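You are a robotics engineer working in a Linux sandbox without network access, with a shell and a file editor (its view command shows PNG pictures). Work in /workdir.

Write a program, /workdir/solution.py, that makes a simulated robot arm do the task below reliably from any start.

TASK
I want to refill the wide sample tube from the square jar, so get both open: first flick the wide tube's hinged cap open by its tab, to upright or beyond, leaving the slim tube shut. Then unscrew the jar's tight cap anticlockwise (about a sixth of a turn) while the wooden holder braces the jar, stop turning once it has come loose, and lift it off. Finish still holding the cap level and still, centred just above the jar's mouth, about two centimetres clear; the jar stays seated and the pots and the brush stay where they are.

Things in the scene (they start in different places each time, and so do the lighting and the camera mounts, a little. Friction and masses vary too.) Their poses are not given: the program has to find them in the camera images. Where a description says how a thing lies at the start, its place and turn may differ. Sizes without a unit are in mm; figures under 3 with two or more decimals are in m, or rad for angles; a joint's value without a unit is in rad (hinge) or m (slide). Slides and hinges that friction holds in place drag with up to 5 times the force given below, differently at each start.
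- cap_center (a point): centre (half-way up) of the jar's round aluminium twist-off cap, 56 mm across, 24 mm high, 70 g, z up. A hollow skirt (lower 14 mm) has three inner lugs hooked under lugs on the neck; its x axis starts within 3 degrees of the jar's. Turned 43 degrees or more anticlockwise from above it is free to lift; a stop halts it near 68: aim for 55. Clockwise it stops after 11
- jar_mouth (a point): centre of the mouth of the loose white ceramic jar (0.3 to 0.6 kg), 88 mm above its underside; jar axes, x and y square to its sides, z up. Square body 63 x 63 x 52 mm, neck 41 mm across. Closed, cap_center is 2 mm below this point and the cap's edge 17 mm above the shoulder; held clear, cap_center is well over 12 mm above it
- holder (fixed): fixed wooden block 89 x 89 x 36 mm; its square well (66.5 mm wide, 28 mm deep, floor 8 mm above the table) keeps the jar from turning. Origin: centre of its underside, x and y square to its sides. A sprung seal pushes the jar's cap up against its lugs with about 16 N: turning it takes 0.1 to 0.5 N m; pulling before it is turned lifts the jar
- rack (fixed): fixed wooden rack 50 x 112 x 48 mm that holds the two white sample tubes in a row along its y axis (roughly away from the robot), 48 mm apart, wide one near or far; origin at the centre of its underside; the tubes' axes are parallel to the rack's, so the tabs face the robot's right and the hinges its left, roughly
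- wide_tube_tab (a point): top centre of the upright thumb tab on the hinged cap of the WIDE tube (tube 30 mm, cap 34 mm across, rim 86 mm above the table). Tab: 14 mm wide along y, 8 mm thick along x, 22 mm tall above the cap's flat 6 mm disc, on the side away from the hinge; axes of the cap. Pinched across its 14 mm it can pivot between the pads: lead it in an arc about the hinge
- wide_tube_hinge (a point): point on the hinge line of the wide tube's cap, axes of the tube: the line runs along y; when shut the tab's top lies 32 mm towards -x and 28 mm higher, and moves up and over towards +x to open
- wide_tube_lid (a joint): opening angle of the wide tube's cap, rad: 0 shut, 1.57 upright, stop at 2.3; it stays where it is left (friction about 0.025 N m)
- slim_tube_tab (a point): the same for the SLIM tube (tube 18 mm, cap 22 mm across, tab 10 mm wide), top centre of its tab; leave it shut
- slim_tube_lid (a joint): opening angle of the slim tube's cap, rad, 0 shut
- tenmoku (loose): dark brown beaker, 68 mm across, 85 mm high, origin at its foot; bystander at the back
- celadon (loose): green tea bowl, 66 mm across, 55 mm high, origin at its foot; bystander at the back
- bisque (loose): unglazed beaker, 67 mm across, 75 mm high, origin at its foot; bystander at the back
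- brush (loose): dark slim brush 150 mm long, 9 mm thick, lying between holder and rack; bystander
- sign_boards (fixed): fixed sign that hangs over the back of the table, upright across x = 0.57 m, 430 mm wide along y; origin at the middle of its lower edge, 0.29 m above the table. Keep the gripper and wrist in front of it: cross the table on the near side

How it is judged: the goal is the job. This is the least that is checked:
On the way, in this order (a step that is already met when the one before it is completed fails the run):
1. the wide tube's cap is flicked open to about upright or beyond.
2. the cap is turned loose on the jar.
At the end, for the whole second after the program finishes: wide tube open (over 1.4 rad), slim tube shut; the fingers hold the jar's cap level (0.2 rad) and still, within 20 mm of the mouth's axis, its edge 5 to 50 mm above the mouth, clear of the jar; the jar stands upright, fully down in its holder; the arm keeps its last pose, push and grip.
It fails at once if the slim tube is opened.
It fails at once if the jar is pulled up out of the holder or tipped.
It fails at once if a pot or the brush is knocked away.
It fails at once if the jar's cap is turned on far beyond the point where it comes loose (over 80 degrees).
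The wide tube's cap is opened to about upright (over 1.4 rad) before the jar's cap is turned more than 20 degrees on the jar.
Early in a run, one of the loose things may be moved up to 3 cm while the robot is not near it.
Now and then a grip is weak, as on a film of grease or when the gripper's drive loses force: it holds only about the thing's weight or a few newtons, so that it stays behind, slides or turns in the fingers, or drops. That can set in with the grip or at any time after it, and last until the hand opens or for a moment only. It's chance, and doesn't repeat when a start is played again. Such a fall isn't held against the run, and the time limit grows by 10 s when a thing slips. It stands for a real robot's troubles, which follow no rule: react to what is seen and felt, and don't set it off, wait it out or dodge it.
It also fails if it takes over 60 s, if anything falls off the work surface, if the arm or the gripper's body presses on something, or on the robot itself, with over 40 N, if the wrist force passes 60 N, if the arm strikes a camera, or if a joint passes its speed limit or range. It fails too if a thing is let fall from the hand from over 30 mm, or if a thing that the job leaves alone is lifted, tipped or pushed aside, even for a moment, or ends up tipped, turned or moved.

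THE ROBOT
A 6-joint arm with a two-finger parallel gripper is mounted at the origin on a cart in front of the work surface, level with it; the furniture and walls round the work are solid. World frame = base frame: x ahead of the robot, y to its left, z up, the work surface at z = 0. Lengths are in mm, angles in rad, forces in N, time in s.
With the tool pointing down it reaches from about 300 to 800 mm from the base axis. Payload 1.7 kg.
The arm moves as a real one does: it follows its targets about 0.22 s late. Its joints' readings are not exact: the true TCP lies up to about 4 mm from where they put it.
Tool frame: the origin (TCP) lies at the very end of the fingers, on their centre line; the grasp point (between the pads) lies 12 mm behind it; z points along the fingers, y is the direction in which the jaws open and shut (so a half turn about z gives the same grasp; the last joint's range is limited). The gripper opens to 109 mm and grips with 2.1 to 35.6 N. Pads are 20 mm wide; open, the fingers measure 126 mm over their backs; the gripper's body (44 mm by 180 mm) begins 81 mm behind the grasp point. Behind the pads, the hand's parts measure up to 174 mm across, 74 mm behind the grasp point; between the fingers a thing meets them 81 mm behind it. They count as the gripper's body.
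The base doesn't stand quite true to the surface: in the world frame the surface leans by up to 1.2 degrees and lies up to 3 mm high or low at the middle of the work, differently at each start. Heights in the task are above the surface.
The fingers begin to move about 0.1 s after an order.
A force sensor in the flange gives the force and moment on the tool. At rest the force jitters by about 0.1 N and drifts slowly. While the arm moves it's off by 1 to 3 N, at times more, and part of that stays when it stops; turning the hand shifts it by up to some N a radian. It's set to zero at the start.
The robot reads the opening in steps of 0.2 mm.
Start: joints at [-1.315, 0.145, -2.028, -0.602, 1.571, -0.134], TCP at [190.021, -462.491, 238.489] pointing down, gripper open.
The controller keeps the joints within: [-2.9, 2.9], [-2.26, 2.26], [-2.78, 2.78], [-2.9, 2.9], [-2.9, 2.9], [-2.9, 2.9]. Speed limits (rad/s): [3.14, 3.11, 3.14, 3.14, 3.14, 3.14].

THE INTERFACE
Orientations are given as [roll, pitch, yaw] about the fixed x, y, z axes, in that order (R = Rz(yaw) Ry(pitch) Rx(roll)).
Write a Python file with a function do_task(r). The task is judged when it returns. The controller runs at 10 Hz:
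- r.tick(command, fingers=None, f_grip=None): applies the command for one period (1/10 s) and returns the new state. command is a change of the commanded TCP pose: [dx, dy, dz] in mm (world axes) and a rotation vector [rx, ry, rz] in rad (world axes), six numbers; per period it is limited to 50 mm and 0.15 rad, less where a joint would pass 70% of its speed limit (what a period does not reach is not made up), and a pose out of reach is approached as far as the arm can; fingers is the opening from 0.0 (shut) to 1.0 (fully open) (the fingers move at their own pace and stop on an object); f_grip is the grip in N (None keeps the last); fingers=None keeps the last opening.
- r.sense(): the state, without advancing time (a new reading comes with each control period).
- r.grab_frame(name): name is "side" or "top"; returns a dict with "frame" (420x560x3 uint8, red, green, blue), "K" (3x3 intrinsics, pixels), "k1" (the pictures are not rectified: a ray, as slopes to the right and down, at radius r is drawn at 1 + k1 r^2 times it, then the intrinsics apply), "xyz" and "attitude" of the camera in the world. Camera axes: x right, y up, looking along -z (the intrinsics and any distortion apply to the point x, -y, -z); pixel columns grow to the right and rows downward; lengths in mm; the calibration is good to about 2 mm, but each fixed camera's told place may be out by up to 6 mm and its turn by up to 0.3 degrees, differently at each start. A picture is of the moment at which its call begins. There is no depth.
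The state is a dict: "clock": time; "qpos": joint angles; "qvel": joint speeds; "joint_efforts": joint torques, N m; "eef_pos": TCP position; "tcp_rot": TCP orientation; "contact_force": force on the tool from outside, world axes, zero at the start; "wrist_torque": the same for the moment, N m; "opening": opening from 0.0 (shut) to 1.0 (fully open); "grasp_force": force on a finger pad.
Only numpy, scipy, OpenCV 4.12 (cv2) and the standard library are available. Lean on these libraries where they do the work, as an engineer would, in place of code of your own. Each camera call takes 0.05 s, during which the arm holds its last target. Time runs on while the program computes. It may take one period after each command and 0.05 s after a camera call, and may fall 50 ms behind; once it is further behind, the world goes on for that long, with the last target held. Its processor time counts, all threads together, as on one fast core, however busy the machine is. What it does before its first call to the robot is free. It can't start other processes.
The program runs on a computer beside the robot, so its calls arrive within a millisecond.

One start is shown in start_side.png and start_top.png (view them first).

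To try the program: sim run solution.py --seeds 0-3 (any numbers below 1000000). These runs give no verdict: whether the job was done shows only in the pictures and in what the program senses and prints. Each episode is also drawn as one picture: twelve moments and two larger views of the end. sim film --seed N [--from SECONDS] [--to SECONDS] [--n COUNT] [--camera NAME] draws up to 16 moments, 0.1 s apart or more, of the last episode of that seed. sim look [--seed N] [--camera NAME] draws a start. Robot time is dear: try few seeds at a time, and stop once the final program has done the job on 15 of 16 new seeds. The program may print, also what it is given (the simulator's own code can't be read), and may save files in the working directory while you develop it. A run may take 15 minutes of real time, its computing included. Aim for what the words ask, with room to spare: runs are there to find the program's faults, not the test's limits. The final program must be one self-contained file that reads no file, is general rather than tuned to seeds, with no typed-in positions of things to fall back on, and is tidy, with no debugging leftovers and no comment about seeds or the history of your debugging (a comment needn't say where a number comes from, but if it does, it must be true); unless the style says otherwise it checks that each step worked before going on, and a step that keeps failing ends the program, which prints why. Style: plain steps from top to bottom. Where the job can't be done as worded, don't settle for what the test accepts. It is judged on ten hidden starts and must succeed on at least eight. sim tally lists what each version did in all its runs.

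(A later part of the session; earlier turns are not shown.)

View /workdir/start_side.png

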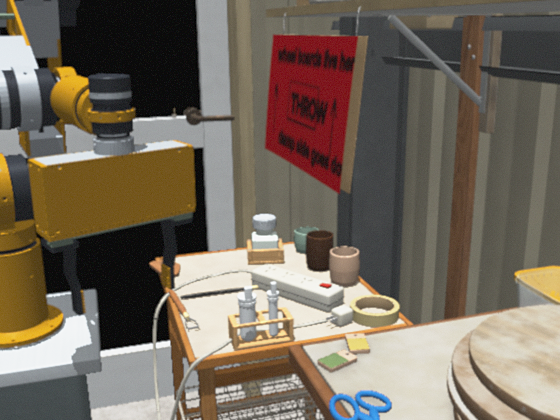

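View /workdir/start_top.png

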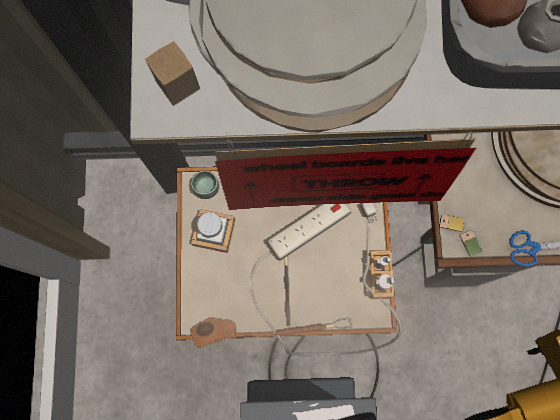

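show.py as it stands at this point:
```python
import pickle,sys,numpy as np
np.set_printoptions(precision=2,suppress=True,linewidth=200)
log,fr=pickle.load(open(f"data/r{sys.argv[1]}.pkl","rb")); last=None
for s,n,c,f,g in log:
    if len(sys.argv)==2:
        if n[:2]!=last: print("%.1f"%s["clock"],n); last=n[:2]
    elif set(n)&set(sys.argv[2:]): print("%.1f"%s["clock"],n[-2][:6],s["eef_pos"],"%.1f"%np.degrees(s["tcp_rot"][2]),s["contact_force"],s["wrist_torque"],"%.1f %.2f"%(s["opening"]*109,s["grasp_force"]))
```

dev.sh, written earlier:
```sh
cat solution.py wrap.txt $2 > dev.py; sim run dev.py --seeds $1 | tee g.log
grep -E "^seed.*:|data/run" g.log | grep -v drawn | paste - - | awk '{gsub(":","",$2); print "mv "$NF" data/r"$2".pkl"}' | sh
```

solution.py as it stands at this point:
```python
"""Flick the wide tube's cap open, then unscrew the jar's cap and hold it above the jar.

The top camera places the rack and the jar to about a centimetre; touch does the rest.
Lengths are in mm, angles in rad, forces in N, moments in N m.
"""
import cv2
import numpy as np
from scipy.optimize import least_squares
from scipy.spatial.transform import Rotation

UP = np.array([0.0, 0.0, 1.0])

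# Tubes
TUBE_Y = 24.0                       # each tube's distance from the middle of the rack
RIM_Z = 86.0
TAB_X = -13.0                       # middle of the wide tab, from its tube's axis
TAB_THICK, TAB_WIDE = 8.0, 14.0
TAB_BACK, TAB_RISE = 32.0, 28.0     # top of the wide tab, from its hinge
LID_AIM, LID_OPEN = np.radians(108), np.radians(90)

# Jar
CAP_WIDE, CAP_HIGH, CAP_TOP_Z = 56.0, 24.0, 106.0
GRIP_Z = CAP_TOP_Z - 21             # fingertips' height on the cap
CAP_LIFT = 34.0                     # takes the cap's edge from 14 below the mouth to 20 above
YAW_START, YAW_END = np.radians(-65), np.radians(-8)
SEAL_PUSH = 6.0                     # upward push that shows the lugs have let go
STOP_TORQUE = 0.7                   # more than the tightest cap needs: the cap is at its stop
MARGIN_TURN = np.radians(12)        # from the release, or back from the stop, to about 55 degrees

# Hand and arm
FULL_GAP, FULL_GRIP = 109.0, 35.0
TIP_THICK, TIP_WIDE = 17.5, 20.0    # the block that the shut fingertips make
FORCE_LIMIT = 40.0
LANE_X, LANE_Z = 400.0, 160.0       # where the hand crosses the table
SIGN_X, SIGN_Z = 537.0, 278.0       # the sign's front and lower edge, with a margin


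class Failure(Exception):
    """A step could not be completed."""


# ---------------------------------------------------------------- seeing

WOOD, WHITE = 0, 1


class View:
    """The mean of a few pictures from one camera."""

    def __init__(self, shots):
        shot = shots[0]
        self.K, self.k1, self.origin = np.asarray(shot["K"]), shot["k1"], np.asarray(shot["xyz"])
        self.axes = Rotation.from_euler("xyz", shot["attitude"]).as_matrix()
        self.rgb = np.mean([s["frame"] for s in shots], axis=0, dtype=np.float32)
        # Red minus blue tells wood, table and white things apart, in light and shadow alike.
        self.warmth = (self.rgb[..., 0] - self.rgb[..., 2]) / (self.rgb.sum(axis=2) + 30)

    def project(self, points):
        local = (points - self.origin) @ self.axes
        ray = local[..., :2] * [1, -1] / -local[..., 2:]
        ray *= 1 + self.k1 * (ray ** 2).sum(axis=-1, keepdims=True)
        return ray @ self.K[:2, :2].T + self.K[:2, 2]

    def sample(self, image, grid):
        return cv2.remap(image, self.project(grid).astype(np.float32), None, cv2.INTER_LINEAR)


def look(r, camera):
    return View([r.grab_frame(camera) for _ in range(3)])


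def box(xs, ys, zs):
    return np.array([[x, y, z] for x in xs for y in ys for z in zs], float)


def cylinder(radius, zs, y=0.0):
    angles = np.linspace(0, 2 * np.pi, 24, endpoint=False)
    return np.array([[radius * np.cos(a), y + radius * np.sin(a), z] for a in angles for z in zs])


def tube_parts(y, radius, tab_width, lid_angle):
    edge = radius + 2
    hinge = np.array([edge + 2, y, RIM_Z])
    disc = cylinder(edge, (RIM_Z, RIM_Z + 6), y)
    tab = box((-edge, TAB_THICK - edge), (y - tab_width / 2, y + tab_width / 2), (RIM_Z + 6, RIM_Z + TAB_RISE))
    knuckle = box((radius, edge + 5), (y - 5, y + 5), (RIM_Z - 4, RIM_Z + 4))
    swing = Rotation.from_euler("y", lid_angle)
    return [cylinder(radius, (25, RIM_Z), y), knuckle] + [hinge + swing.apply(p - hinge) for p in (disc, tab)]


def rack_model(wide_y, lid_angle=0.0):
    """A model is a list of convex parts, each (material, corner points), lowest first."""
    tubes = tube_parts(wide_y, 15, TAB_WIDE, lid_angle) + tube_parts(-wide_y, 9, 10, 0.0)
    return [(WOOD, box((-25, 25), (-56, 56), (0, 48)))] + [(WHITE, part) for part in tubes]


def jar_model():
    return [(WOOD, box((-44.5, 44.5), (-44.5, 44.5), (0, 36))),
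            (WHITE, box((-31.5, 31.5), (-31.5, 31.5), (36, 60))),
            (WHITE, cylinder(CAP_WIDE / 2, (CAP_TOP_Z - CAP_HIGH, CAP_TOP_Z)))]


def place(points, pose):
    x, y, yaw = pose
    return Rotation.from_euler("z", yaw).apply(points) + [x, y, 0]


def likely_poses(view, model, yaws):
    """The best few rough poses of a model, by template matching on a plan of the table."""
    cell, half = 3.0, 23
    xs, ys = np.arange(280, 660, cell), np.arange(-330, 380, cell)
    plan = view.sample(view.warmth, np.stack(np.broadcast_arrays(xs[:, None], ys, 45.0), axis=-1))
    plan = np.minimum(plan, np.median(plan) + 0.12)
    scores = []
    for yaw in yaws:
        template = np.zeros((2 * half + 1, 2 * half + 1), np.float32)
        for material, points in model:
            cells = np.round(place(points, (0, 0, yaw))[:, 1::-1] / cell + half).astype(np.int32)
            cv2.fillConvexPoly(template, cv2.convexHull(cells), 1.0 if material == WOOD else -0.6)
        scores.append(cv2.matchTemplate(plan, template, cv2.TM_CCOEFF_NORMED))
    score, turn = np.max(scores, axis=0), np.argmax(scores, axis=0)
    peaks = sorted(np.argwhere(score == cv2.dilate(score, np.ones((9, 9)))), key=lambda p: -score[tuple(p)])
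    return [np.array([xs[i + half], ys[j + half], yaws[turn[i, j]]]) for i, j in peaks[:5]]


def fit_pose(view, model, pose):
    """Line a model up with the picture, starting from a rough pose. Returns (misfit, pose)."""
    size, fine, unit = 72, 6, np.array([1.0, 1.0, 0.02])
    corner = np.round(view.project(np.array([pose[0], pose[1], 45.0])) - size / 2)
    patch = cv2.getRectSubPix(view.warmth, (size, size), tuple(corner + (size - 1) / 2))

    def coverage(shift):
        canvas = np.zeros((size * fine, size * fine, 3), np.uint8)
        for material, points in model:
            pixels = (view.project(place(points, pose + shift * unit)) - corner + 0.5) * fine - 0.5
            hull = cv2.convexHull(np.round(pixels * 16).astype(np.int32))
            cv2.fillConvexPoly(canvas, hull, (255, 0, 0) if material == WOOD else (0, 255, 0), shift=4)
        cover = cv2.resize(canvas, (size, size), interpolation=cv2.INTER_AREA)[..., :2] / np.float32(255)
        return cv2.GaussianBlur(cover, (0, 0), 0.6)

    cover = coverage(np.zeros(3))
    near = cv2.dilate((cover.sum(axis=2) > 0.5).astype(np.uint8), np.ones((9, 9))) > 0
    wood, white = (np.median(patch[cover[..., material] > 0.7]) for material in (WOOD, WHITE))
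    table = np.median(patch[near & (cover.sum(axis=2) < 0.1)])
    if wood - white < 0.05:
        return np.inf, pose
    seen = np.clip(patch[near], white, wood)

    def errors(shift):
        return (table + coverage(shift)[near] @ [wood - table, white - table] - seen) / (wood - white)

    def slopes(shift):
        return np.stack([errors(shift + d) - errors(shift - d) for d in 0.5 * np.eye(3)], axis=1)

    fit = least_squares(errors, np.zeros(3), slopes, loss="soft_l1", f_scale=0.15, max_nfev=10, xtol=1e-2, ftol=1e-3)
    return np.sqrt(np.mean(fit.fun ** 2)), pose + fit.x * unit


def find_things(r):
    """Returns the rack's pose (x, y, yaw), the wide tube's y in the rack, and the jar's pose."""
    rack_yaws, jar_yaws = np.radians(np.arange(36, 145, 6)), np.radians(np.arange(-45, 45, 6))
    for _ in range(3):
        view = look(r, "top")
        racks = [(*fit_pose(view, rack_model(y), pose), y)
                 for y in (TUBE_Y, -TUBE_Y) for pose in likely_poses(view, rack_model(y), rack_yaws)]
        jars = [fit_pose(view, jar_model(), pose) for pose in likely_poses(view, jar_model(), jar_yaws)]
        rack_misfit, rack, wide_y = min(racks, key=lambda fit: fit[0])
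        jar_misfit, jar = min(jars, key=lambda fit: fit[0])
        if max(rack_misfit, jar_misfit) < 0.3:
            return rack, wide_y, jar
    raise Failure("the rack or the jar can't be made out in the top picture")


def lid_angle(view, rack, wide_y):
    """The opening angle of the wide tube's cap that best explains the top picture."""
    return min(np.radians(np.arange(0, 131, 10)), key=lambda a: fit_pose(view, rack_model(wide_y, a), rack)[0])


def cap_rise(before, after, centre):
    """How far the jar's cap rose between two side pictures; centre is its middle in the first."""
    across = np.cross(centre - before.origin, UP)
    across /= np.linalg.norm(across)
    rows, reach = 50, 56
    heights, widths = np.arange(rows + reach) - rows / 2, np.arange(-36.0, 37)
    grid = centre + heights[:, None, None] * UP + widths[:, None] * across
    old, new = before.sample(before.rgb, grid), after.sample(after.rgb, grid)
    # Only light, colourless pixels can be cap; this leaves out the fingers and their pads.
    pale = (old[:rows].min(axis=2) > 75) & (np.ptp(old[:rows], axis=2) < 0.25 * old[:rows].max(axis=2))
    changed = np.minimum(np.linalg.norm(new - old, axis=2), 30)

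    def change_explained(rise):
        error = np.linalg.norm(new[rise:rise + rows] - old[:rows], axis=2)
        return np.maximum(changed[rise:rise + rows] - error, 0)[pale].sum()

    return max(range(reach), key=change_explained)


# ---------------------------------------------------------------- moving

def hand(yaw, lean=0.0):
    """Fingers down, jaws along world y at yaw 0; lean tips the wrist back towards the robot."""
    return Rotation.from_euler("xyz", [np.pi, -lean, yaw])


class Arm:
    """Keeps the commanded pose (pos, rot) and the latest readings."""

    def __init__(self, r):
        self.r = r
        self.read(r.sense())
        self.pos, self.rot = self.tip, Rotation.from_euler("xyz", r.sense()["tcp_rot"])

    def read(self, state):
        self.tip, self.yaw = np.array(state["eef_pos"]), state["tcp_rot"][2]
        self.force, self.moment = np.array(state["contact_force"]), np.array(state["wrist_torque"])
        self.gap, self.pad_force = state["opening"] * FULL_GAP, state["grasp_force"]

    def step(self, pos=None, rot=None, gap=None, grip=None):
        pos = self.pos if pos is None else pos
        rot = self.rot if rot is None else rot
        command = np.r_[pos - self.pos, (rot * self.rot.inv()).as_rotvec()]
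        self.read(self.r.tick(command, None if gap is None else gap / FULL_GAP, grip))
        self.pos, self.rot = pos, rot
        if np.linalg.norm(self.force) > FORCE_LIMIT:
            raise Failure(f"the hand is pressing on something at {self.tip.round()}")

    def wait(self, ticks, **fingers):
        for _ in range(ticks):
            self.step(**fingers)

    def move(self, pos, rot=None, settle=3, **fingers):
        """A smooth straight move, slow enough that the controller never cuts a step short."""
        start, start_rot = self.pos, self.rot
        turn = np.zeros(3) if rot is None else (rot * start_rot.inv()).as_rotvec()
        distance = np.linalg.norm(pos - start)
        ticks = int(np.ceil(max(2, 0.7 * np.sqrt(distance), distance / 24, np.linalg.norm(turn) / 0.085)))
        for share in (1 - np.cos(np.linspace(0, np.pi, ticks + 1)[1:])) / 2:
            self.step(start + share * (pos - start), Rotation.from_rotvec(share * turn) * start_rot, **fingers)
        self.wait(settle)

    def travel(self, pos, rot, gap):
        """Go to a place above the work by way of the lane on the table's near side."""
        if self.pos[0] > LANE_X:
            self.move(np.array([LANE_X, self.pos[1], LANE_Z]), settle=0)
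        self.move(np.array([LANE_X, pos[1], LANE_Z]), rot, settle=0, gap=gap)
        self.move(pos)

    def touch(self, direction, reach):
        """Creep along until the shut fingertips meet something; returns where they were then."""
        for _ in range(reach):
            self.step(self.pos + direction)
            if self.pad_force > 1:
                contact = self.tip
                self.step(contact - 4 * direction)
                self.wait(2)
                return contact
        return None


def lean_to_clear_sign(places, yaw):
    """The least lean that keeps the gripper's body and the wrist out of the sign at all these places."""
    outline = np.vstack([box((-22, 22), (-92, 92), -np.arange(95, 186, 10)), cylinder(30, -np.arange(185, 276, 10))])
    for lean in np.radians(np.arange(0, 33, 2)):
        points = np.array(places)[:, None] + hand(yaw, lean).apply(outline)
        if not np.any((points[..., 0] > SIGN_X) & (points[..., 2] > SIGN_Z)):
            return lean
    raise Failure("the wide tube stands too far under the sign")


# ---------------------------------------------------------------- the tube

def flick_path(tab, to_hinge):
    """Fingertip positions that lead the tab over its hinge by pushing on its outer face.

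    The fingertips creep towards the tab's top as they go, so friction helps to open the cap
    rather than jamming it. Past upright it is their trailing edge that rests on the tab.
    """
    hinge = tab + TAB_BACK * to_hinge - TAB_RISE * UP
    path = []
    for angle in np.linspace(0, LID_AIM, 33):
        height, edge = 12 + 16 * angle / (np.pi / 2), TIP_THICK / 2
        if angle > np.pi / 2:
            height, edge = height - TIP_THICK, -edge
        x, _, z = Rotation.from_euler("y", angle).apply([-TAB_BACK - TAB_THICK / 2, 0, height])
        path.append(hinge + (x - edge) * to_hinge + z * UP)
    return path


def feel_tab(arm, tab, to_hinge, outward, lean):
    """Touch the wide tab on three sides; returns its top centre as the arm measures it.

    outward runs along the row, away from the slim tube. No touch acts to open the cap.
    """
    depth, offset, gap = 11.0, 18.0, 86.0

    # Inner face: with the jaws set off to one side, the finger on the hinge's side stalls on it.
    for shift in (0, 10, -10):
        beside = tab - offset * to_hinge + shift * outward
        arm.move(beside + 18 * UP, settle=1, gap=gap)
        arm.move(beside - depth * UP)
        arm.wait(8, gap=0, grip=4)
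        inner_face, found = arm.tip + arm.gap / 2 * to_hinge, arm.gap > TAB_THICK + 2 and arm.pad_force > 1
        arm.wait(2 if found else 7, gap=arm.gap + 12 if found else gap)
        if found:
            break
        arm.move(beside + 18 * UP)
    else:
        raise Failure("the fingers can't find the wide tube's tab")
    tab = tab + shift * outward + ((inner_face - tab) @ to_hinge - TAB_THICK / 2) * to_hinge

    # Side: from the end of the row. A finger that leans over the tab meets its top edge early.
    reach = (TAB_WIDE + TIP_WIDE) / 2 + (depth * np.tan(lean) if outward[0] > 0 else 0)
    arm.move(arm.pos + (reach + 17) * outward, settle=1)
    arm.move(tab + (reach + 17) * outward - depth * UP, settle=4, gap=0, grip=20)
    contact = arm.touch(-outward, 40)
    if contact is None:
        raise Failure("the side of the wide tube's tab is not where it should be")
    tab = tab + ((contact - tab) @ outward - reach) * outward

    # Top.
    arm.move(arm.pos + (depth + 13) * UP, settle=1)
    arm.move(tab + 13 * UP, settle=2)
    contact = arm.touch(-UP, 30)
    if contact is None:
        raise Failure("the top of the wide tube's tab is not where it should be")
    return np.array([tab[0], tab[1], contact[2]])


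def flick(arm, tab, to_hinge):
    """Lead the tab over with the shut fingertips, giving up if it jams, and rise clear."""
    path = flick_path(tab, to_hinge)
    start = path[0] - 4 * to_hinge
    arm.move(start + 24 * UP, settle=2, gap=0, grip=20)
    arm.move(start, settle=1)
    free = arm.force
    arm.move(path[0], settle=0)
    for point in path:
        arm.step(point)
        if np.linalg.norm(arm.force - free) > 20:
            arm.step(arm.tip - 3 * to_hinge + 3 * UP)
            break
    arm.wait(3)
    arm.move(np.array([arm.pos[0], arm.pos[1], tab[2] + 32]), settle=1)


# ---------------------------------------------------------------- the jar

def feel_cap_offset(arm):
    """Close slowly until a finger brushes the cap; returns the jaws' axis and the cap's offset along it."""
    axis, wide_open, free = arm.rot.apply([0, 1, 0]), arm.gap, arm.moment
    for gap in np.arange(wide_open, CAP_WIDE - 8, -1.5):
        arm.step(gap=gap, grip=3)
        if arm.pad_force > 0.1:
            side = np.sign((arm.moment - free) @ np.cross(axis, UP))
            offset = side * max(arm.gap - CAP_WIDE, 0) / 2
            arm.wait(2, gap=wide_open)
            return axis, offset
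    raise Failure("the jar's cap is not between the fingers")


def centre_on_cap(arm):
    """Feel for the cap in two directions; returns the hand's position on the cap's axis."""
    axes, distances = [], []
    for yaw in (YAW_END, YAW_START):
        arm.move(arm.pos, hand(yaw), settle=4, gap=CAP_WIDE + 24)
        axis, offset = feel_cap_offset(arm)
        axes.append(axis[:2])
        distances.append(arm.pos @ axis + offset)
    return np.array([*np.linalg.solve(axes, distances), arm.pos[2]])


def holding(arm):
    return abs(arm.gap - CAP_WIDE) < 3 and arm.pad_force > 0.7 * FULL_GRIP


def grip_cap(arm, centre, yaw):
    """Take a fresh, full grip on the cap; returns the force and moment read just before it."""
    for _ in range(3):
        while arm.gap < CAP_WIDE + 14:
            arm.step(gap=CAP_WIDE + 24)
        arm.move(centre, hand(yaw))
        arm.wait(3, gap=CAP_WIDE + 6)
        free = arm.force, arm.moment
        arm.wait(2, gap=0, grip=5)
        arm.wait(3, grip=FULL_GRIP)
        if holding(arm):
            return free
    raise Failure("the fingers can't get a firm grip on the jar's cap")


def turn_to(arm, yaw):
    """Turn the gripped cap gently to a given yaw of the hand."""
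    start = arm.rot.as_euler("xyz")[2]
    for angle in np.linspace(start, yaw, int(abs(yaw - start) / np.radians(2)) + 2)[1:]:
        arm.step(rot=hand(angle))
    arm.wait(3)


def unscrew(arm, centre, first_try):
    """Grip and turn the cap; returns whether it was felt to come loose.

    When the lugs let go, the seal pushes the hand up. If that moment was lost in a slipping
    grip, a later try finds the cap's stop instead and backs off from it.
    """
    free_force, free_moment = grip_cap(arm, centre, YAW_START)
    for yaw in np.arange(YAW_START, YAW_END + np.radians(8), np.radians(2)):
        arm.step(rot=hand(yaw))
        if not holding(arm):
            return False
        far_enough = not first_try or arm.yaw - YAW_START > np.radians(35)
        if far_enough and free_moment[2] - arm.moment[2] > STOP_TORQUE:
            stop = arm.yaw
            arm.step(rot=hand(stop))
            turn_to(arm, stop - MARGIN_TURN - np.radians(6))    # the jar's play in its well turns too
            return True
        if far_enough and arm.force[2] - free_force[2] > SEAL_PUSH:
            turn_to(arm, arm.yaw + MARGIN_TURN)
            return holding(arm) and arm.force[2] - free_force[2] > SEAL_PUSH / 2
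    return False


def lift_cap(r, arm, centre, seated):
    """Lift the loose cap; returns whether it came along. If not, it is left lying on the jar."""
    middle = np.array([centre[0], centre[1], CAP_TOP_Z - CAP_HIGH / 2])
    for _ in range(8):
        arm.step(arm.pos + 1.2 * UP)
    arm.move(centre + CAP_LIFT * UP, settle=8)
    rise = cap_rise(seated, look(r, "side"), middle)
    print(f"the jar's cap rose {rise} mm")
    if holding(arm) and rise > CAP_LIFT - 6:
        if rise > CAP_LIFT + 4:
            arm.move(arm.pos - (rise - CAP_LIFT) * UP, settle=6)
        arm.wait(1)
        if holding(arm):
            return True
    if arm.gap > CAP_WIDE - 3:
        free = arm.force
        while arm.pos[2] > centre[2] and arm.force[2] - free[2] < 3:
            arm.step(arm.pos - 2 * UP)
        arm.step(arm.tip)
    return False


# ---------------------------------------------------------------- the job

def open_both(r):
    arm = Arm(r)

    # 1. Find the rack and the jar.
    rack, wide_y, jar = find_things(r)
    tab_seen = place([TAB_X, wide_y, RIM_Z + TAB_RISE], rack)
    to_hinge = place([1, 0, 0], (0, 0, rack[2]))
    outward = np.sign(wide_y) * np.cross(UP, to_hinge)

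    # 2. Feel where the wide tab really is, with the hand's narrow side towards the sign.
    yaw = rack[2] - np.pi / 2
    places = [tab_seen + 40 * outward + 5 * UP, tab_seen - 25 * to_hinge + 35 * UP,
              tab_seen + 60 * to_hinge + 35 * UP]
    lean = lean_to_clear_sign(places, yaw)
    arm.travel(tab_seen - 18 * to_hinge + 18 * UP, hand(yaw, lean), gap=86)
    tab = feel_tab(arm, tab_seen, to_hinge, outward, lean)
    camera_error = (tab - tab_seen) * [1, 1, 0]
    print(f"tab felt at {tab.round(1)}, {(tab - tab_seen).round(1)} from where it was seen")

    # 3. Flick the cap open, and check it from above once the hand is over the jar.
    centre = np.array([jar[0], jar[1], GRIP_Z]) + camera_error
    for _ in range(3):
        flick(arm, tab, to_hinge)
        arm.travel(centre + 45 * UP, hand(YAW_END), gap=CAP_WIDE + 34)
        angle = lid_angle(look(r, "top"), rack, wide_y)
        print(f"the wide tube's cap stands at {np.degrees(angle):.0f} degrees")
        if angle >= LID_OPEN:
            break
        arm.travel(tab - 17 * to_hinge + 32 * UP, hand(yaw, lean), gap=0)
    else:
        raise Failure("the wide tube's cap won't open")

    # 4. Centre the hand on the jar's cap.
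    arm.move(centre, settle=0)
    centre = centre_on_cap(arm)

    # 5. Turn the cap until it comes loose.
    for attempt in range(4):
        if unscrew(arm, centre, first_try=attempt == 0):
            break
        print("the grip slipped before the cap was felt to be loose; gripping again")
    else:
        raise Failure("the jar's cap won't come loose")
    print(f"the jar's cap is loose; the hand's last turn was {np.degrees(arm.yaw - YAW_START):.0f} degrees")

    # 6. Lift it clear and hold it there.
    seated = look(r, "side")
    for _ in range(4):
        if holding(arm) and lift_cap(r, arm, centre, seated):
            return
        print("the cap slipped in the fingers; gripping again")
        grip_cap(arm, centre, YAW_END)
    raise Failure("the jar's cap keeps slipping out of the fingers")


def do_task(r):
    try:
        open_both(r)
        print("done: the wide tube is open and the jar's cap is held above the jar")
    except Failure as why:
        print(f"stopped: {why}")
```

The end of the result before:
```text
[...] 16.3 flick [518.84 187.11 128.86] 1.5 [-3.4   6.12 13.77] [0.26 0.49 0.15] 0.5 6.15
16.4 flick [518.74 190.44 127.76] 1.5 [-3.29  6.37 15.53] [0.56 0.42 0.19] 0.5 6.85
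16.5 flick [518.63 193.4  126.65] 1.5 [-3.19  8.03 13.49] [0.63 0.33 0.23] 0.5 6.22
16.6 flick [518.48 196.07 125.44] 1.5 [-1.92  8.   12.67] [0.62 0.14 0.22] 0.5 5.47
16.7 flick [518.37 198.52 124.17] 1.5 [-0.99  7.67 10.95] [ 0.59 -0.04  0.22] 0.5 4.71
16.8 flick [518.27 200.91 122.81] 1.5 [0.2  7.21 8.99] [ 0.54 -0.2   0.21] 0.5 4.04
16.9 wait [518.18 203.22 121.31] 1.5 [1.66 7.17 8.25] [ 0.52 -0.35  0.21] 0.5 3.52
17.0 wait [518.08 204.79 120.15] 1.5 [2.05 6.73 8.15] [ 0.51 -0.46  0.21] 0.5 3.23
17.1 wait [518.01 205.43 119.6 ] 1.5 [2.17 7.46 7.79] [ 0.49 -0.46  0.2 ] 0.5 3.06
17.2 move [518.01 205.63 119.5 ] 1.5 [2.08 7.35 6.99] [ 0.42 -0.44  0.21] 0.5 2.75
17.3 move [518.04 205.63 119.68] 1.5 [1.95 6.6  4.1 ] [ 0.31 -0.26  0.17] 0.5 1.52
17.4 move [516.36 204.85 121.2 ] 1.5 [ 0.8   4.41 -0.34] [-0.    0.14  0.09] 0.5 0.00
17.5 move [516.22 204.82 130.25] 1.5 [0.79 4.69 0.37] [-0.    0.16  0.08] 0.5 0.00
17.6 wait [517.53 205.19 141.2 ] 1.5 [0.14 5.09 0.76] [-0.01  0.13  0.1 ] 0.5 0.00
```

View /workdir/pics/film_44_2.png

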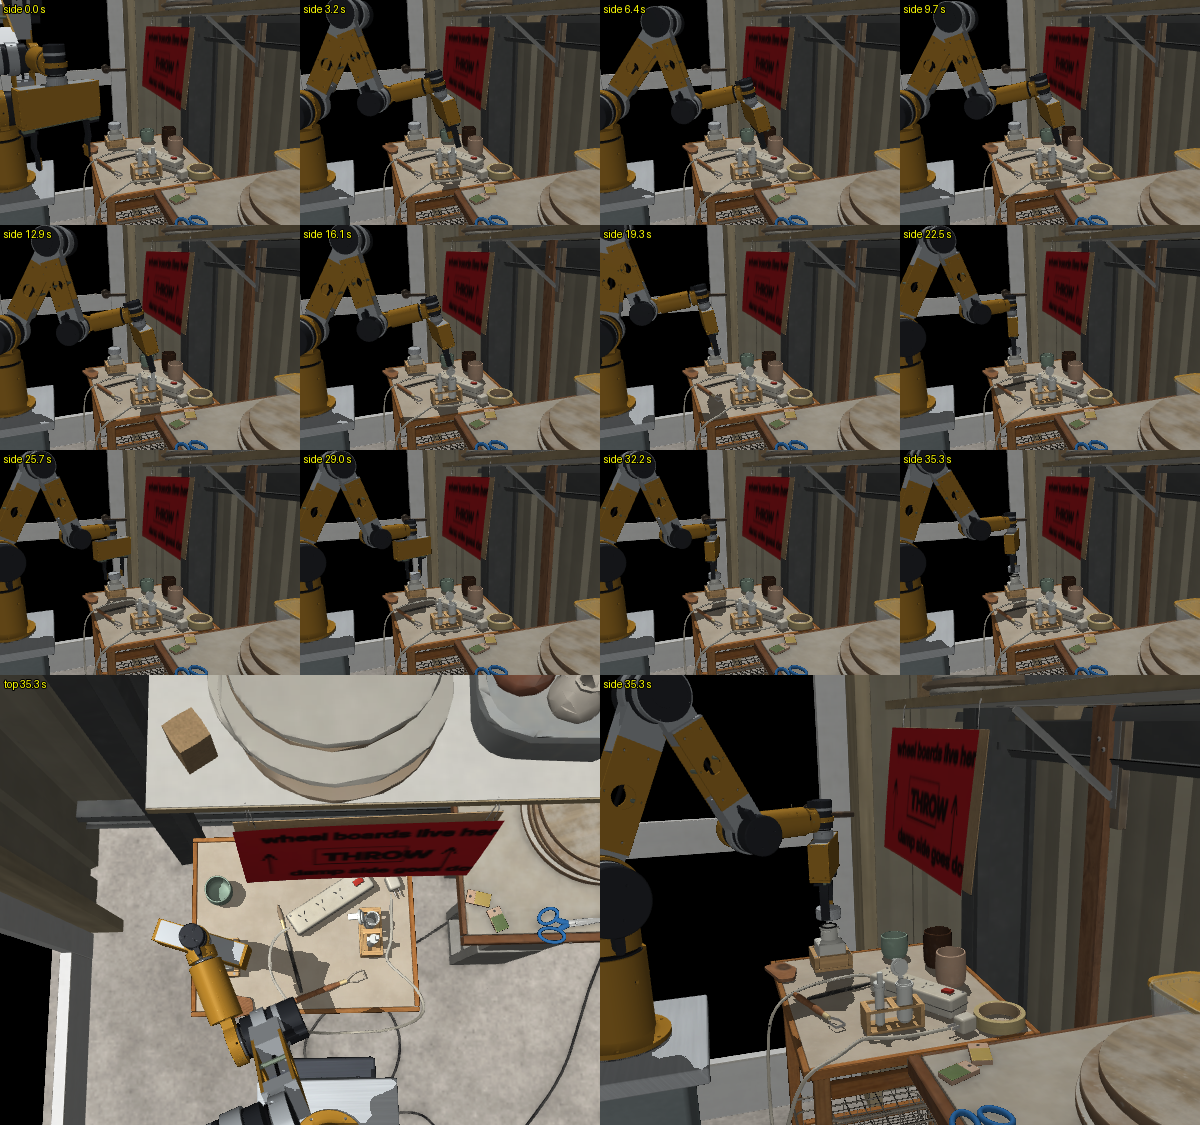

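```bash
cd /workdir; python3 - <<'E'
s=open("solution.py").read()
def rep(a,b):
    global s
    assert s.count(a)==1,a
    s=s.replace(a,b)
a=s.index("YAW_START, YAW_END"); b=s.index("# Hand and arm")
s=s[:a]+'''FULL_TURN = np.radians(57)          # 55 degrees plus the jar's play in its well
YAW_END = np.radians(-10)           # lifted at about this yaw, the gripper's body clears the sign
YAW_START = YAW_END - FULL_TURN
SEAL_PUSH = 4.0                     # rise in upward force that shows the lugs have let go
STOP_TORQUE = 0.7                   # more than the tightest cap needs: the cap is at its stop
JAR_PULL = 3.0                      # more than the cap weighs, less than cap and jar together

'''+s[b:]
rep('''        height, edge = 12 + 16 * angle / (np.pi / 2), TIP_THICK / 2
''','''        height, edge = np.interp(np.degrees(angle), [0, 70, 90, 108], [11, 19, 26, 32]), TIP_THICK / 2
''')
rep('''        arm.move(centre, hand(yaw))
''','''        arm.move(centre, hand(yaw), settle=6)
''')
a=s.index("def turn_to"); b=s.index("# ---------------------------------------------------------------- the job")
s=s[:a]+'''def unscrew(arm, centre, fresh):
    """Grip and turn the cap; returns whether it was felt to come loose.

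    When the lugs let go, the seal pushes the hand up. If that moment is lost in a slipping
    grip, the cap's stop gives the proof instead, and the cap is turned back from it.
    fresh says that the cap has not been turned yet.
    """
    free_force, free_moment = grip_cap(arm, centre, YAW_START)
    pushes = []
    for turn in np.radians(np.arange(1, 78, 2)):
        arm.step(rot=hand(YAW_START + turn))
        if not holding(arm):
            return False
        pushes.append(arm.force[2] - free_force[2])
        if fresh and turn < FULL_TURN - 0.01:
            continue
        if free_moment[2] - arm.moment[2] > STOP_TORQUE:
            arm.step(rot=hand(arm.yaw))
            arm.move(arm.pos, hand(arm.yaw - np.radians(18)))
            return True
        if min(pushes[-4:]) > max(np.median(pushes[:7]), 0) + SEAL_PUSH:
            arm.wait(3)
            return True
    return False


def ease_cap_up(arm, free_force):
    """Raise the cap slowly at first; returns False, with the jar set down again, if the jar comes too."""
    start, pulls = arm.pos, []
    for _ in range(11):
        arm.step(arm.pos + UP)
        pulls.append(free_force[2] - arm.force[2])
        if min(pulls[-2:]) > JAR_PULL:
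            arm.move(start)
            return False
    return True


def hold_cap_clear(r, arm, centre, seated):
    """Lift the cap to its final height; returns whether it is seen and felt to be there."""
    arm.move(centre + CAP_LIFT * UP, settle=9)
    rise = cap_rise(seated, look(r, "side"), np.array([*centre[:2], CAP_TOP_Z - CAP_HIGH / 2]))
    print(f"the jar's cap rose {rise} mm")
    if not holding(arm) or rise < CAP_LIFT - 6:
        return False
    if rise > CAP_LIFT + 4:
        arm.move(arm.pos - (rise - CAP_LIFT) * UP, settle=6)
    arm.wait(1)
    return holding(arm)


def set_cap_down(arm, centre):
    """If the cap is still between the fingers, lower it until it rests on the jar."""
    free = arm.force
    while arm.gap > CAP_WIDE - 3 and arm.pos[2] > centre[2] and arm.force[2] - free[2] < 3:
        arm.step(arm.pos - 2 * UP)
    arm.step(arm.tip)


'''+s[b:]
a=s.index("    # 5. Turn"); b=s.index("def do_task")
s=s[:a]+'''    loose, seated = False, None
    for attempt in range(6):
        # 5. Turn the cap until it comes loose.
        if not loose:
            loose = unscrew(arm, centre, fresh=attempt == 0)
            if not loose:
                print("the grip slipped before the cap was felt to be loose")
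                continue
            print(f"the jar's cap is loose after a turn of {np.degrees(arm.yaw - YAW_START):.0f} degrees")
            if not holding(arm) or abs(arm.yaw - YAW_END) > np.radians(8):
                grip_cap(arm, centre, YAW_END)
            seated = look(r, "side")

        # 6. Lift it clear and hold it there.
        if not ease_cap_up(arm, unloaded):
            print("the cap is still hooked on the jar")
            loose = False
        elif hold_cap_clear(r, arm, centre, seated):
            return
        else:
            print("the cap slipped in the fingers")
            set_cap_down(arm, centre)
            grip_cap(arm, centre, YAW_END)
    raise Failure("the jar's cap keeps slipping or won't come off")


'''+s[b:]
rep('''    arm.move(centre, settle=0)
    centre = centre_on_cap(arm)
''','''    arm.move(centre, settle=5)
    unloaded = arm.force
    centre = centre_on_cap(arm)
''')
rep("settle=4, gap=CAP_WIDE + 24)","settle=3, gap=CAP_WIDE + 24)")
open("solution.py","w").write(s)

w=open("wrap.txt").read()
w=w.replace("        st=s.r.tick(c,f,g); names=[]; fr=sys._getframe(1)","        names=[]; fr=sys._getframe(1)")
w=w.replace("        s.log.append(","        st=FAULT(s,names,c,f,g)\n        s.log.append(")
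w+="def FAULT(s,names,c,f,g): return s.r.tick(c,f,g)\n"
open("wrap.txt","w").write(w)
E
cat > f_twist.txt <<'E'
# emulate grease from the N-th twist tick until the hand opens
_n=0; _on=False
def FAULT(s,names,c,f,g):
    global _n,_on
    if names[:2]==["step","unscrew"]:
        _n+=1
        if _n==NN: _on=True; print("FAULT")
    if _on and f: _on=False
    st=s.r.tick(c,f,2.1 if _on else g)
    if _on: st=dict(st,grasp_force=35.)
    return st
E
(cat f_twist.txt; echo NN=24) > f1.txt; (cat f_twist.txt; echo NN=12) > f2.txt
cat > f3.txt <<'E'
# drop the cap from the top of the lift
_n=0
def FAULT(s,names,c,f,g):
    global _n
    if "hold_cap_clear" in names:
        _n+=1
        if _n==8: print("FAULT"); f=.56
        if _n==12: f=0
    return s.r.tick(c,f,g)
E
sh dev.sh 4 f1.txt; sh dev.sh 5 f2.txt; sh dev.sh 6 f3.txt; python3 show.py 4 unscrew ease_cap_up | cut -c1-120
```

```text
seed 4: ran (43.23 s, 0.33 s of it while the program computed)
  peaks (forces smoothed over 0.04 s; joint_speed as a share of its limit): {'wrist_N': 8.23, 'joint_speed': 0.4}
  printed:
    tab felt at [ 513.4 -149.   119.3], [ 8.9 -3.2  5.3] from where it was seen
    the wide tube's cap stands at 110 degrees
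    FAULT
    the grip slipped before the cap was felt to be loose
    the jar's cap is loose after a turn of -11 degrees
    the jar's cap rose 34 mm
    done: the wide tube is open and the jar's cap is held above the jar
    data/run_300668.pkl
seed 4 drawn, picture: /workdir/pics/film_45_4.png
1 run
seed 5: ran (49.39 s, 0.29 s of it while the program computed)
  peaks (forces smoothed over 0.04 s; joint_speed as a share of its limit): {'wrist_N': 14.77, 'joint_speed': 0.4}
  printed:
    tab felt at [521.9 151.7 114.4], [ 3.8 -1.7  0.4] from where it was seen
    the wide tube's cap stands at 110 degrees
    FAULT
    the grip slipped before the cap was felt to be loose
    the jar's cap is loose after a turn of 35 degrees
    the jar's cap rose 34 mm
    done: the wide tube is open and the jar's cap is held above the jar
    data/run_258478.pkl
seed 5 drawn, picture: /workdir/pics/film_46_5.png
1 run
seed 6: ran (40.85 s, 0.4 s of it while the program computed)
  peaks (forces smoothed over 0.04 s; joint_speed as a share of its limit): {'wrist_N': 13.6, 'joint_speed': 0.41}
  printed:
    tab felt at [473.3 -69.6 117.2], [-0.5  0.5  3.2] from where it was seen
    the wide tube's cap stands at 110 degrees
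    the jar's cap is loose after a turn of 57 degrees
    FAULT
    the jar's cap rose 8 mm
    the cap slipped in the fingers
    the jar's cap rose 35 mm
    done: the wide tube is open and the jar's cap is held above the jar
    data/run_286980.pkl
seed 6 drawn, picture: /workdir/pics/film_47_6.png
1 run
25.8 grip_c [535.96 194.82  85.53] -67.0 [1.14 0.69 0.1 ] [ 0.02 -0.03 -0.02] 77.7 0.00
25.9 move [535.98 194.84  85.55] -67.0 [0.88 0.51 0.49] [ 0.03 -0.03 -0.02] 79.7 0.00
26.0 move [535.88 195.11  85.54] -67.0 [0.97 0.62 0.38] [ 0.01 -0.02 -0.01] 79.9 0.00
26.1 wait [535.61 195.85  85.55] -67.0 [1.02 0.8  0.24] [ 0.03 -0.04 -0.01] 79.9 0.00
26.2 wait [535.39 196.42  85.54] -67.0 [1.37 0.52 0.1 ] [ 0.   -0.03 -0.  ] 79.9 0.00
26.3 wait [535.32 196.63  85.54] -67.0 [ 0.8   0.12 -0.54] [ 0.01 -0.03 -0.01] 79.9 0.00
26.4 wait [535.28 196.69  85.52] -67.0 [ 0.78  0.26 -0.56] [ 0.01 -0.04 -0.01] 79.9 0.00
26.5 wait [535.28 196.68  85.54] -67.0 [ 0.78  0.19 -0.61] [ 0.   -0.02 -0.01] 79.9 0.00
26.6 wait [535.3  196.69  85.55] -67.0 [ 0.8   0.26 -0.49] [ 0.   -0.03 -0.01] 79.9 0.00
26.7 wait [535.3  196.71  85.55] -67.0 [ 0.77  0.09 -0.4 ] [ 0.   -0.02 -0.01] 79.9 0.00
26.8 wait [535.29 196.68  85.53] -67.0 [ 0.71  0.37 -0.72] [ 0.01 -0.03 -0.01] 70.2 0.00
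26.9 wait [535.3  196.7   85.55] -67.0 [ 0.61  0.41 -0.35] [ 0.01 -0.03 -0.02] 63.1 0.00
27.0 wait [535.29 196.7   85.55] -67.0 [ 0.63  0.49 -0.44] [ 0.01 -0.03 -0.01] 62.1 0.00
27.1 wait [535.26 196.71  85.53] -67.0 [ 0.4  0.3 -0.3] [-0.05  0.06 -0.  ] 56.3 5.00
27.2 wait [535.28 196.71  85.54] -67.0 [ 1.2   0.48 -0.47] [-0.   -0.05 -0.  ] 55.8 34.98
27.3 wait [535.3  196.68  85.54] -67.0 [ 1.29  0.43 -0.52] [-0.01 -0.04 -0.  ] 55.8 34.98
27.4 wait [535.27 196.71  85.53] -67.0 [ 1.58  0.53 -0.66] [-0.01 -0.04 -0.01] 55.8 34.98
27.5 unscre [535.3  196.7   85.54] -67.0 [ 0.98  0.42 -0.44] [-0.01 -0.05 -0.01] 55.8 34.98
27.6 unscre [535.29 196.7   85.55] -66.7 [0.51 0.28 0.07] [-0.    0.   -0.05] 55.8 34.98
27.7 unscre [535.28 196.71  85.55] -65.6 [ 1.24 -0.24  0.27] [-0.01 -0.07 -0.03] 55.8 34.98
27.8 unscre [535.04 197.03  85.61] -64.0 [1.36 2.81 0.05] [ 0.61 -0.11 -0.18] 55.8 34.98
27.9 unscre [534.99 197.09  85.64] -62.1 [ 1.85  1.27 -0.81] [ 0.34 -0.32 -0.18] 55.8 34.97
28.0 unscre [534.94 197.08  85.6 ] -60.2 [ 1.57  0.16 -1.74] [ 0.22 -0.21 -0.19] 55.8 34.98
28.1 unscre [534.9  197.05  85.57] -58.3 [ 1.48  0.8  -0.87] [ 0.14 -0.11 -0.19] 55.8 34.98
28.2 unscre [534.85 197.03  85.55] -56.3 [ 1.27 -0.72  0.54] [-0.03 -0.01 -0.18] 55.8 34.98
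28.3 unscre [534.84 196.99  85.53] -54.3 [ 0.89 -1.51  1.47] [-0.07  0.03 -0.18] 55.8 34.98
28.4 unscre [534.84 196.99  85.53] -52.3 [ 1.17 -1.25  1.8 ] [-0.09  0.04 -0.17] 55.8 34.98
28.5 unscre [534.84 197.    85.56] -50.3 [ 1.03 -1.05  0.35] [-0.08  0.03 -0.18] 55.8 34.98
28.6 unscre [534.84 197.    85.55] -48.3 [ 0.74 -0.28  0.42] [-0.06  0.05 -0.18] 55.8 34.98
28.7 unscre [534.85 197.01  85.56] -46.3 [ 1.31 -1.29  0.26] [-0.06  0.03 -0.18] 55.8 34.98
28.8 unscre [534.86 197.    85.57] -44.3 [ 0.8  -1.8   0.65] [-0.08  0.04 -0.17] 55.8 34.98
28.9 unscre [534.88 197.01  85.61] -42.3 [ 0.67 -0.56  1.12] [-0.04  0.05 -0.18] 55.8 34.98
29.0 unscre [534.88 197.02  85.62] -40.3 [ 1.71 -0.45  0.72] [-0.03  0.02 -0.18] 55.8 34.98
29.1 unscre [534.91 197.01  85.65] -38.3 [ 1.08 -0.85  0.6 ] [-0.03  0.06 -0.17] 55.8 34.98
29.2 unscre [534.92 197.04  85.67] -36.3 [ 0.98 -1.08  0.34] [-0.03  0.06 -0.16] 55.8 34.98
29.3 unscre [534.96 197.05  85.71] -34.3 [ 1.11 -1.68  1.15] [-0.04  0.08 -0.16] 55.8 34.98
29.4 unscre [535.02 197.06  85.78] -32.3 [ 0.6  -0.93  1.57] [-0.03  0.13 -0.15] 55.8 34.98
29.5 unscre [535.1  197.07  85.83] -30.3 [ 0.65 -1.57  2.91] [-0.04  0.19 -0.13] 55.8 34.98
29.6 unscre [535.25 197.11  85.99] -28.2 [ 0.82 -1.09  3.2 ] [-0.04  0.21 -0.11] 55.8 34.98
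29.7 unscre [535.48 197.18  86.46] -26.2 [ 0.58 -1.32  3.41] [-0.03  0.27 -0.08] 55.8 34.99
29.8 unscre [535.46 197.14  86.45] -24.2 [ 2.55 -1.63  1.56] [-0.11 -0.01  0.02] 56.5 35.00
29.9 unscre [535.48 197.13  86.46] -22.2 [ 2.55 -2.26  1.2 ] [-0.11 -0.13  0.  ] 56.5 35.00
30.0 unscre [535.48 197.15  86.46] -20.2 [ 3.13 -1.12  1.33] [-0.04 -0.21 -0.  ] 56.5 35.00
30.1 unscre [535.48 197.13  86.45] -18.2 [ 2.6  -0.91  1.32] [-0.04 -0.22  0.01] 56.5 35.00
30.2 unscre [535.49 197.15  86.47] -16.2 [ 4.23 -1.13  0.97] [-0.04 -0.24  0.  ] 56.5 35.00
30.3 unscre [535.46 197.16  86.45] -14.2 [ 2.52 -0.42  0.44] [-0.07 -0.05 -0.01] 56.5 35.00
30.4 unscre [535.42 197.14  86.41] -12.2 [ 2.42 -1.96  0.97] [-0.15  0.14 -0.01] 56.5 35.00
30.5 unscre [535.29 197.08  86.32] -10.2 [ 1.98 -1.66  1.44] [-0.12  0.05 -0.02] 56.5 35.00
30.6 unscre [535.21 197.06  86.24] -8.2 [ 2.29 -1.24  1.89] [-0.16  0.07 -0.02] 56.5 35.00
30.7 unscre [535.15 197.06  86.2 ] -6.2 [ 2.53 -1.54  2.04] [-0.2   0.08 -0.  ] 56.5 35.00
30.8 unscre [535.12 197.03  86.18] -4.2 [ 1.86 -1.51  2.07] [-0.22  0.1  -0.  ] 56.5 35.00
30.9 unscre [535.12 197.03  86.19] -2.2 [ 3.12 -2.24  1.04] [-0.25  0.05  0.02] 56.5 35.00
31.0 unscre [535.14 197.03  86.19] -0.2 [ 3.01 -2.25  1.24] [-0.25 -0.03  0.01] 56.5 35.00
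31.1 unscre [535.13 197.02  86.18] 1.8 [ 3.36 -2.41  1.08] [-0.29  0.06 -0.03] 56.5 35.00
31.2 unscre [534.92 196.96  86.01] 3.8 [ 1.77 -4.05  1.8 ] [-0.54  0.32 -0.09] 56.5 35.00
31.3 unscre [534.72 196.87  85.85] 5.8 [ 1.88 -3.54  1.39] [-0.52  0.29 -0.09] 56.7 35.00
31.4 grip_c [534.65 196.88  85.79] 7.7 [ 1.84 -3.27  0.56] [-0.51  0.22 -0.08] 56.9 2.10
31.5 grip_c [534.68 197.07  85.86] 9.0 [ 3.71 -1.43  0.67] [-0.04 -0.12  0.06] 66.6 0.00
31.6 grip_c [534.64 197.11  85.84] 9.6 [ 3.87 -1.05  0.16] [-0.03 -0.13  0.03] 77.8 0.00
31.7 move [534.87 197.16  86.05] 9.8 [ 3.63 -1.07 -0.13] [-0.03 -0.13  0.04] 79.7 0.00
31.8 move [534.93 197.21  86.12] 9.8 [ 4.17 -1.2  -0.18] [-0.04 -0.11  0.06] 79.9 0.00
31.9 move [534.9  197.21  86.08] 8.6 [ 3.75 -1.51  0.79] [-0.05 -0.11  0.05] 79.9 0.00
32.0 move [534.91 197.21  86.09] 6.4 [ 4.1  -1.62  0.46] [-0.05 -0.1   0.04] 79.9 0.00
32.1 move [534.91 197.21  86.09] 3.0 [ 3.5  -0.93 -0.97] [-0.03 -0.12  0.05] 79.9 0.00
32.2 move [534.91 197.22  86.09] -1.6 [ 3.44 -1.48 -0.42] [-0.03 -0.1   0.04] 79.9 0.00
32.3 move [534.91 197.22  86.1 ] -7.1 [ 4.32 -0.55 -0.54] [-0.   -0.12  0.02] 79.9 0.00
32.4 move [534.9  197.21  86.08] -13.5 [ 2.76 -1.36  0.21] [-0.04 -0.09  0.03] 79.9 0.00
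32.5 move [534.91 197.22  86.1 ] -20.5 [ 1.73 -1.43 -0.09] [-0.05 -0.06  0.03] 79.9 0.00
32.6 move [534.9  197.2   86.07] -27.7 [ 1.7  -0.54  0.44] [-0.03 -0.06  0.03] 79.9 0.00
32.7 move [534.91 197.23  86.1 ] -35.0 [ 2.46 -0.39  0.2 ] [-0.02 -0.06  0.01] 79.9 0.00
32.8 move [534.91 197.21  86.07] -42.0 [ 1.45 -0.96  0.06] [-0.03 -0.04  0.01] 79.9 0.00
32.9 move [534.92 197.2   86.1 ] -48.5 [ 0.79 -1.69 -0.74] [-0.03 -0.04  0.01] 79.9 0.00
33.0 move [534.91 197.19  86.08] -54.2 [ 1.07 -0.61 -0.65] [-0.02 -0.04  0.  ] 79.9 0.00
33.1 move [534.9  197.21  86.08] -58.9 [ 1.98  0.59 -0.21] [ 0.01 -0.04 -0.02] 79.9 0.00
33.2 move [534.91 197.21  86.1 ] -62.5 [ 1.24 -0.45  0.1 ] [-0.01 -0.04 -0.01] 79.9 0.00
33.3 wait [534.91 197.22  86.09] -64.8 [1.02 0.27 0.33] [ 0.01 -0.02  0.  ] 79.9 0.00
33.4 wait [534.91 197.23  86.1 ] -66.0 [ 1.17  0.45 -0.58] [ 0.02 -0.04 -0.01] 79.9 0.00
33.5 wait [534.92 197.17  86.08] -66.6 [0.75 0.48 0.34] [ 0.   -0.02 -0.01] 79.9 0.00
33.6 wait [534.96 197.03  86.09] -66.8 [ 0.65 -0.24 -0.13] [-0.   -0.02 -0.01] 79.9 0.00
33.7 wait [534.89 196.96  85.98] -66.9 [ 0.57 -0.89 -0.17] [-0.01 -0.01  0.  ] 79.9 0.00
33.8 wait [535.11 197.    86.1 ] -66.9 [ 0.74 -0.28  0.24] [-0.   -0.02  0.01] 79.9 0.00
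33.9 wait [535.19 197.    86.14] -67.0 [ 0.79 -0.03  0.2 ] [-0.01 -0.02 -0.01] 79.9 0.00
34.0 wait [535.2  196.97  86.13] -67.0 [0.57 0.3  0.31] [ 0.   -0.02 -0.  ] 70.2 0.00
34.1 wait [535.21 196.98  86.13] -67.0 [0.6  0.1  0.16] [ 0.01 -0.03 -0.01] 63.1 0.00
34.2 wait [535.22 196.97  86.13] -67.0 [ 0.85 -0.05  0.3 ] [ 0.01 -0.02 -0.  ] 62.1 0.00
34.3 wait [535.27 196.93  86.13] -67.0 [ 1.11 -0.35 -0.06] [-0.04 -0.07 -0.02] 56.2 4.99
34.4 wait [535.29 196.92  86.15] -67.0 [ 1.34 -0.3  -0.53] [-0.04 -0.13 -0.02] 55.8 34.97
34.5 wait [535.27 196.9   86.12] -67.0 [ 1.54 -0.15 -0.44] [-0.04 -0.14 -0.03] 55.8 34.97
34.6 wait [535.28 196.91  86.15] -67.0 [ 1.54 -0.26 -0.28] [-0.03 -0.14 -0.01] 55.8 34.97
34.7 unscre [535.28 196.91  86.14] -67.0 [ 1.34  0.03 -0.45] [-0.03 -0.13 -0.02] 55.8 34.97
34.8 unscre [535.3  196.9   86.17] -66.7 [ 1.57 -0.09 -1.04] [-0.08 -0.23 -0.03] 55.8 34.97
34.9 unscre [535.35 196.83  86.19] -65.5 [ 2.8  -1.2  -0.24] [-0.24 -0.46 -0.11] 55.8 34.97
35.0 unscre [535.38 196.8   86.21] -64.0 [ 3.65 -1.33  0.23] [-0.26 -0.55 -0.59] 55.8 34.97
35.1 unscre [535.39 196.77  86.21] -62.4 [ 1.49 -0.03  0.49] [-0.04 -0.29 -1.31] 55.8 34.97
35.2 unscre [535.41 196.72  86.21] -60.8 [1.75 0.23 0.81] [ 0.15 -0.19 -1.87] 55.8 34.97
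35.3 move [535.41 196.7   86.2 ] -60.7 [ 1.99 -0.2   0.22] [ 0.12 -0.21 -1.4 ] 55.8 34.97
35.4 move [535.39 196.69  86.17] -62.5 [ 1.77  0.07 -0.54] [ 0.05 -0.29 -0.6 ] 55.8 34.97
35.5 move [535.37 196.67  86.17] -65.8 [ 0.89 -0.09 -0.66] [-0.04 -0.17 -0.02] 55.8 34.97
35.6 move [535.35 196.69  86.14] -70.3 [0.6  0.59 0.29] [-0.03 -0.03 -0.  ] 55.8 34.97
35.7 wait [535.32 196.67  86.14] -74.2 [0.73 0.59 2.01] [-0.02 -0.01 -0.  ] 55.8 34.98
35.8 wait [535.32 196.68  86.14] -76.6 [0.15 0.85 2.13] [-0.03 -0.02  0.02] 55.8 34.98
35.9 wait [535.33 196.66  86.13] -77.8 [0.21 0.32 1.38] [-0.04  0.03  0.  ] 55.8 34.98
39.4 ease_c [535.25 196.62  85.75] -10.0 [ 3.01 -1.06 -0.08] [-0.01 -0.13  0.03] 55.8 35.00
39.5 ease_c [535.26 196.61  85.76] -10.0 [ 3.13 -0.77 -0.22] [-0.01 -0.13  0.03] 55.8 35.00
39.6 ease_c [535.27 196.62  85.77] -10.0 [ 2.97 -0.5  -0.43] [-0.02 -0.13  0.02] 55.8 35.00
39.7 ease_c [535.34 196.63  86.06] -10.0 [ 2.67 -0.97 -0.54] [-0.04 -0.07  0.03] 55.8 35.00
39.8 ease_c [535.13 196.58  87.26] -10.0 [ 2.9  -0.25 -1.11] [-0.02 -0.08  0.02] 55.8 35.00
39.9 ease_c [534.86 196.51  88.73] -10.0 [ 2.8  -0.28 -1.46] [-0.01 -0.1   0.03] 55.8 35.00
40.0 ease_c [534.68 196.5   90.03] -10.0 [ 3.63  0.02 -1.16] [ 0.08 -0.25  0.02] 55.8 35.00
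40.1 ease_c [534.42 196.44  91.01] -10.0 [ 4.3   0.03 -1.19] [ 0.09 -0.34  0.03] 55.8 35.00
40.2 ease_c [534.09 196.32  91.79] -10.0 [ 4.45 -0.03 -1.5 ] [ 0.08 -0.36  0.02] 55.8 35.00
40.3 ease_c [534.05 196.33  92.77] -10.0 [ 3.99 -1.46 -1.  ] [-0.01 -0.2   0.03] 55.8 35.00
40.4 ease_c [534.36 196.39  94.03] -10.0 [ 2.89 -1.12 -1.  ] [-0.03 -0.08  0.03] 55.8 35.00
```

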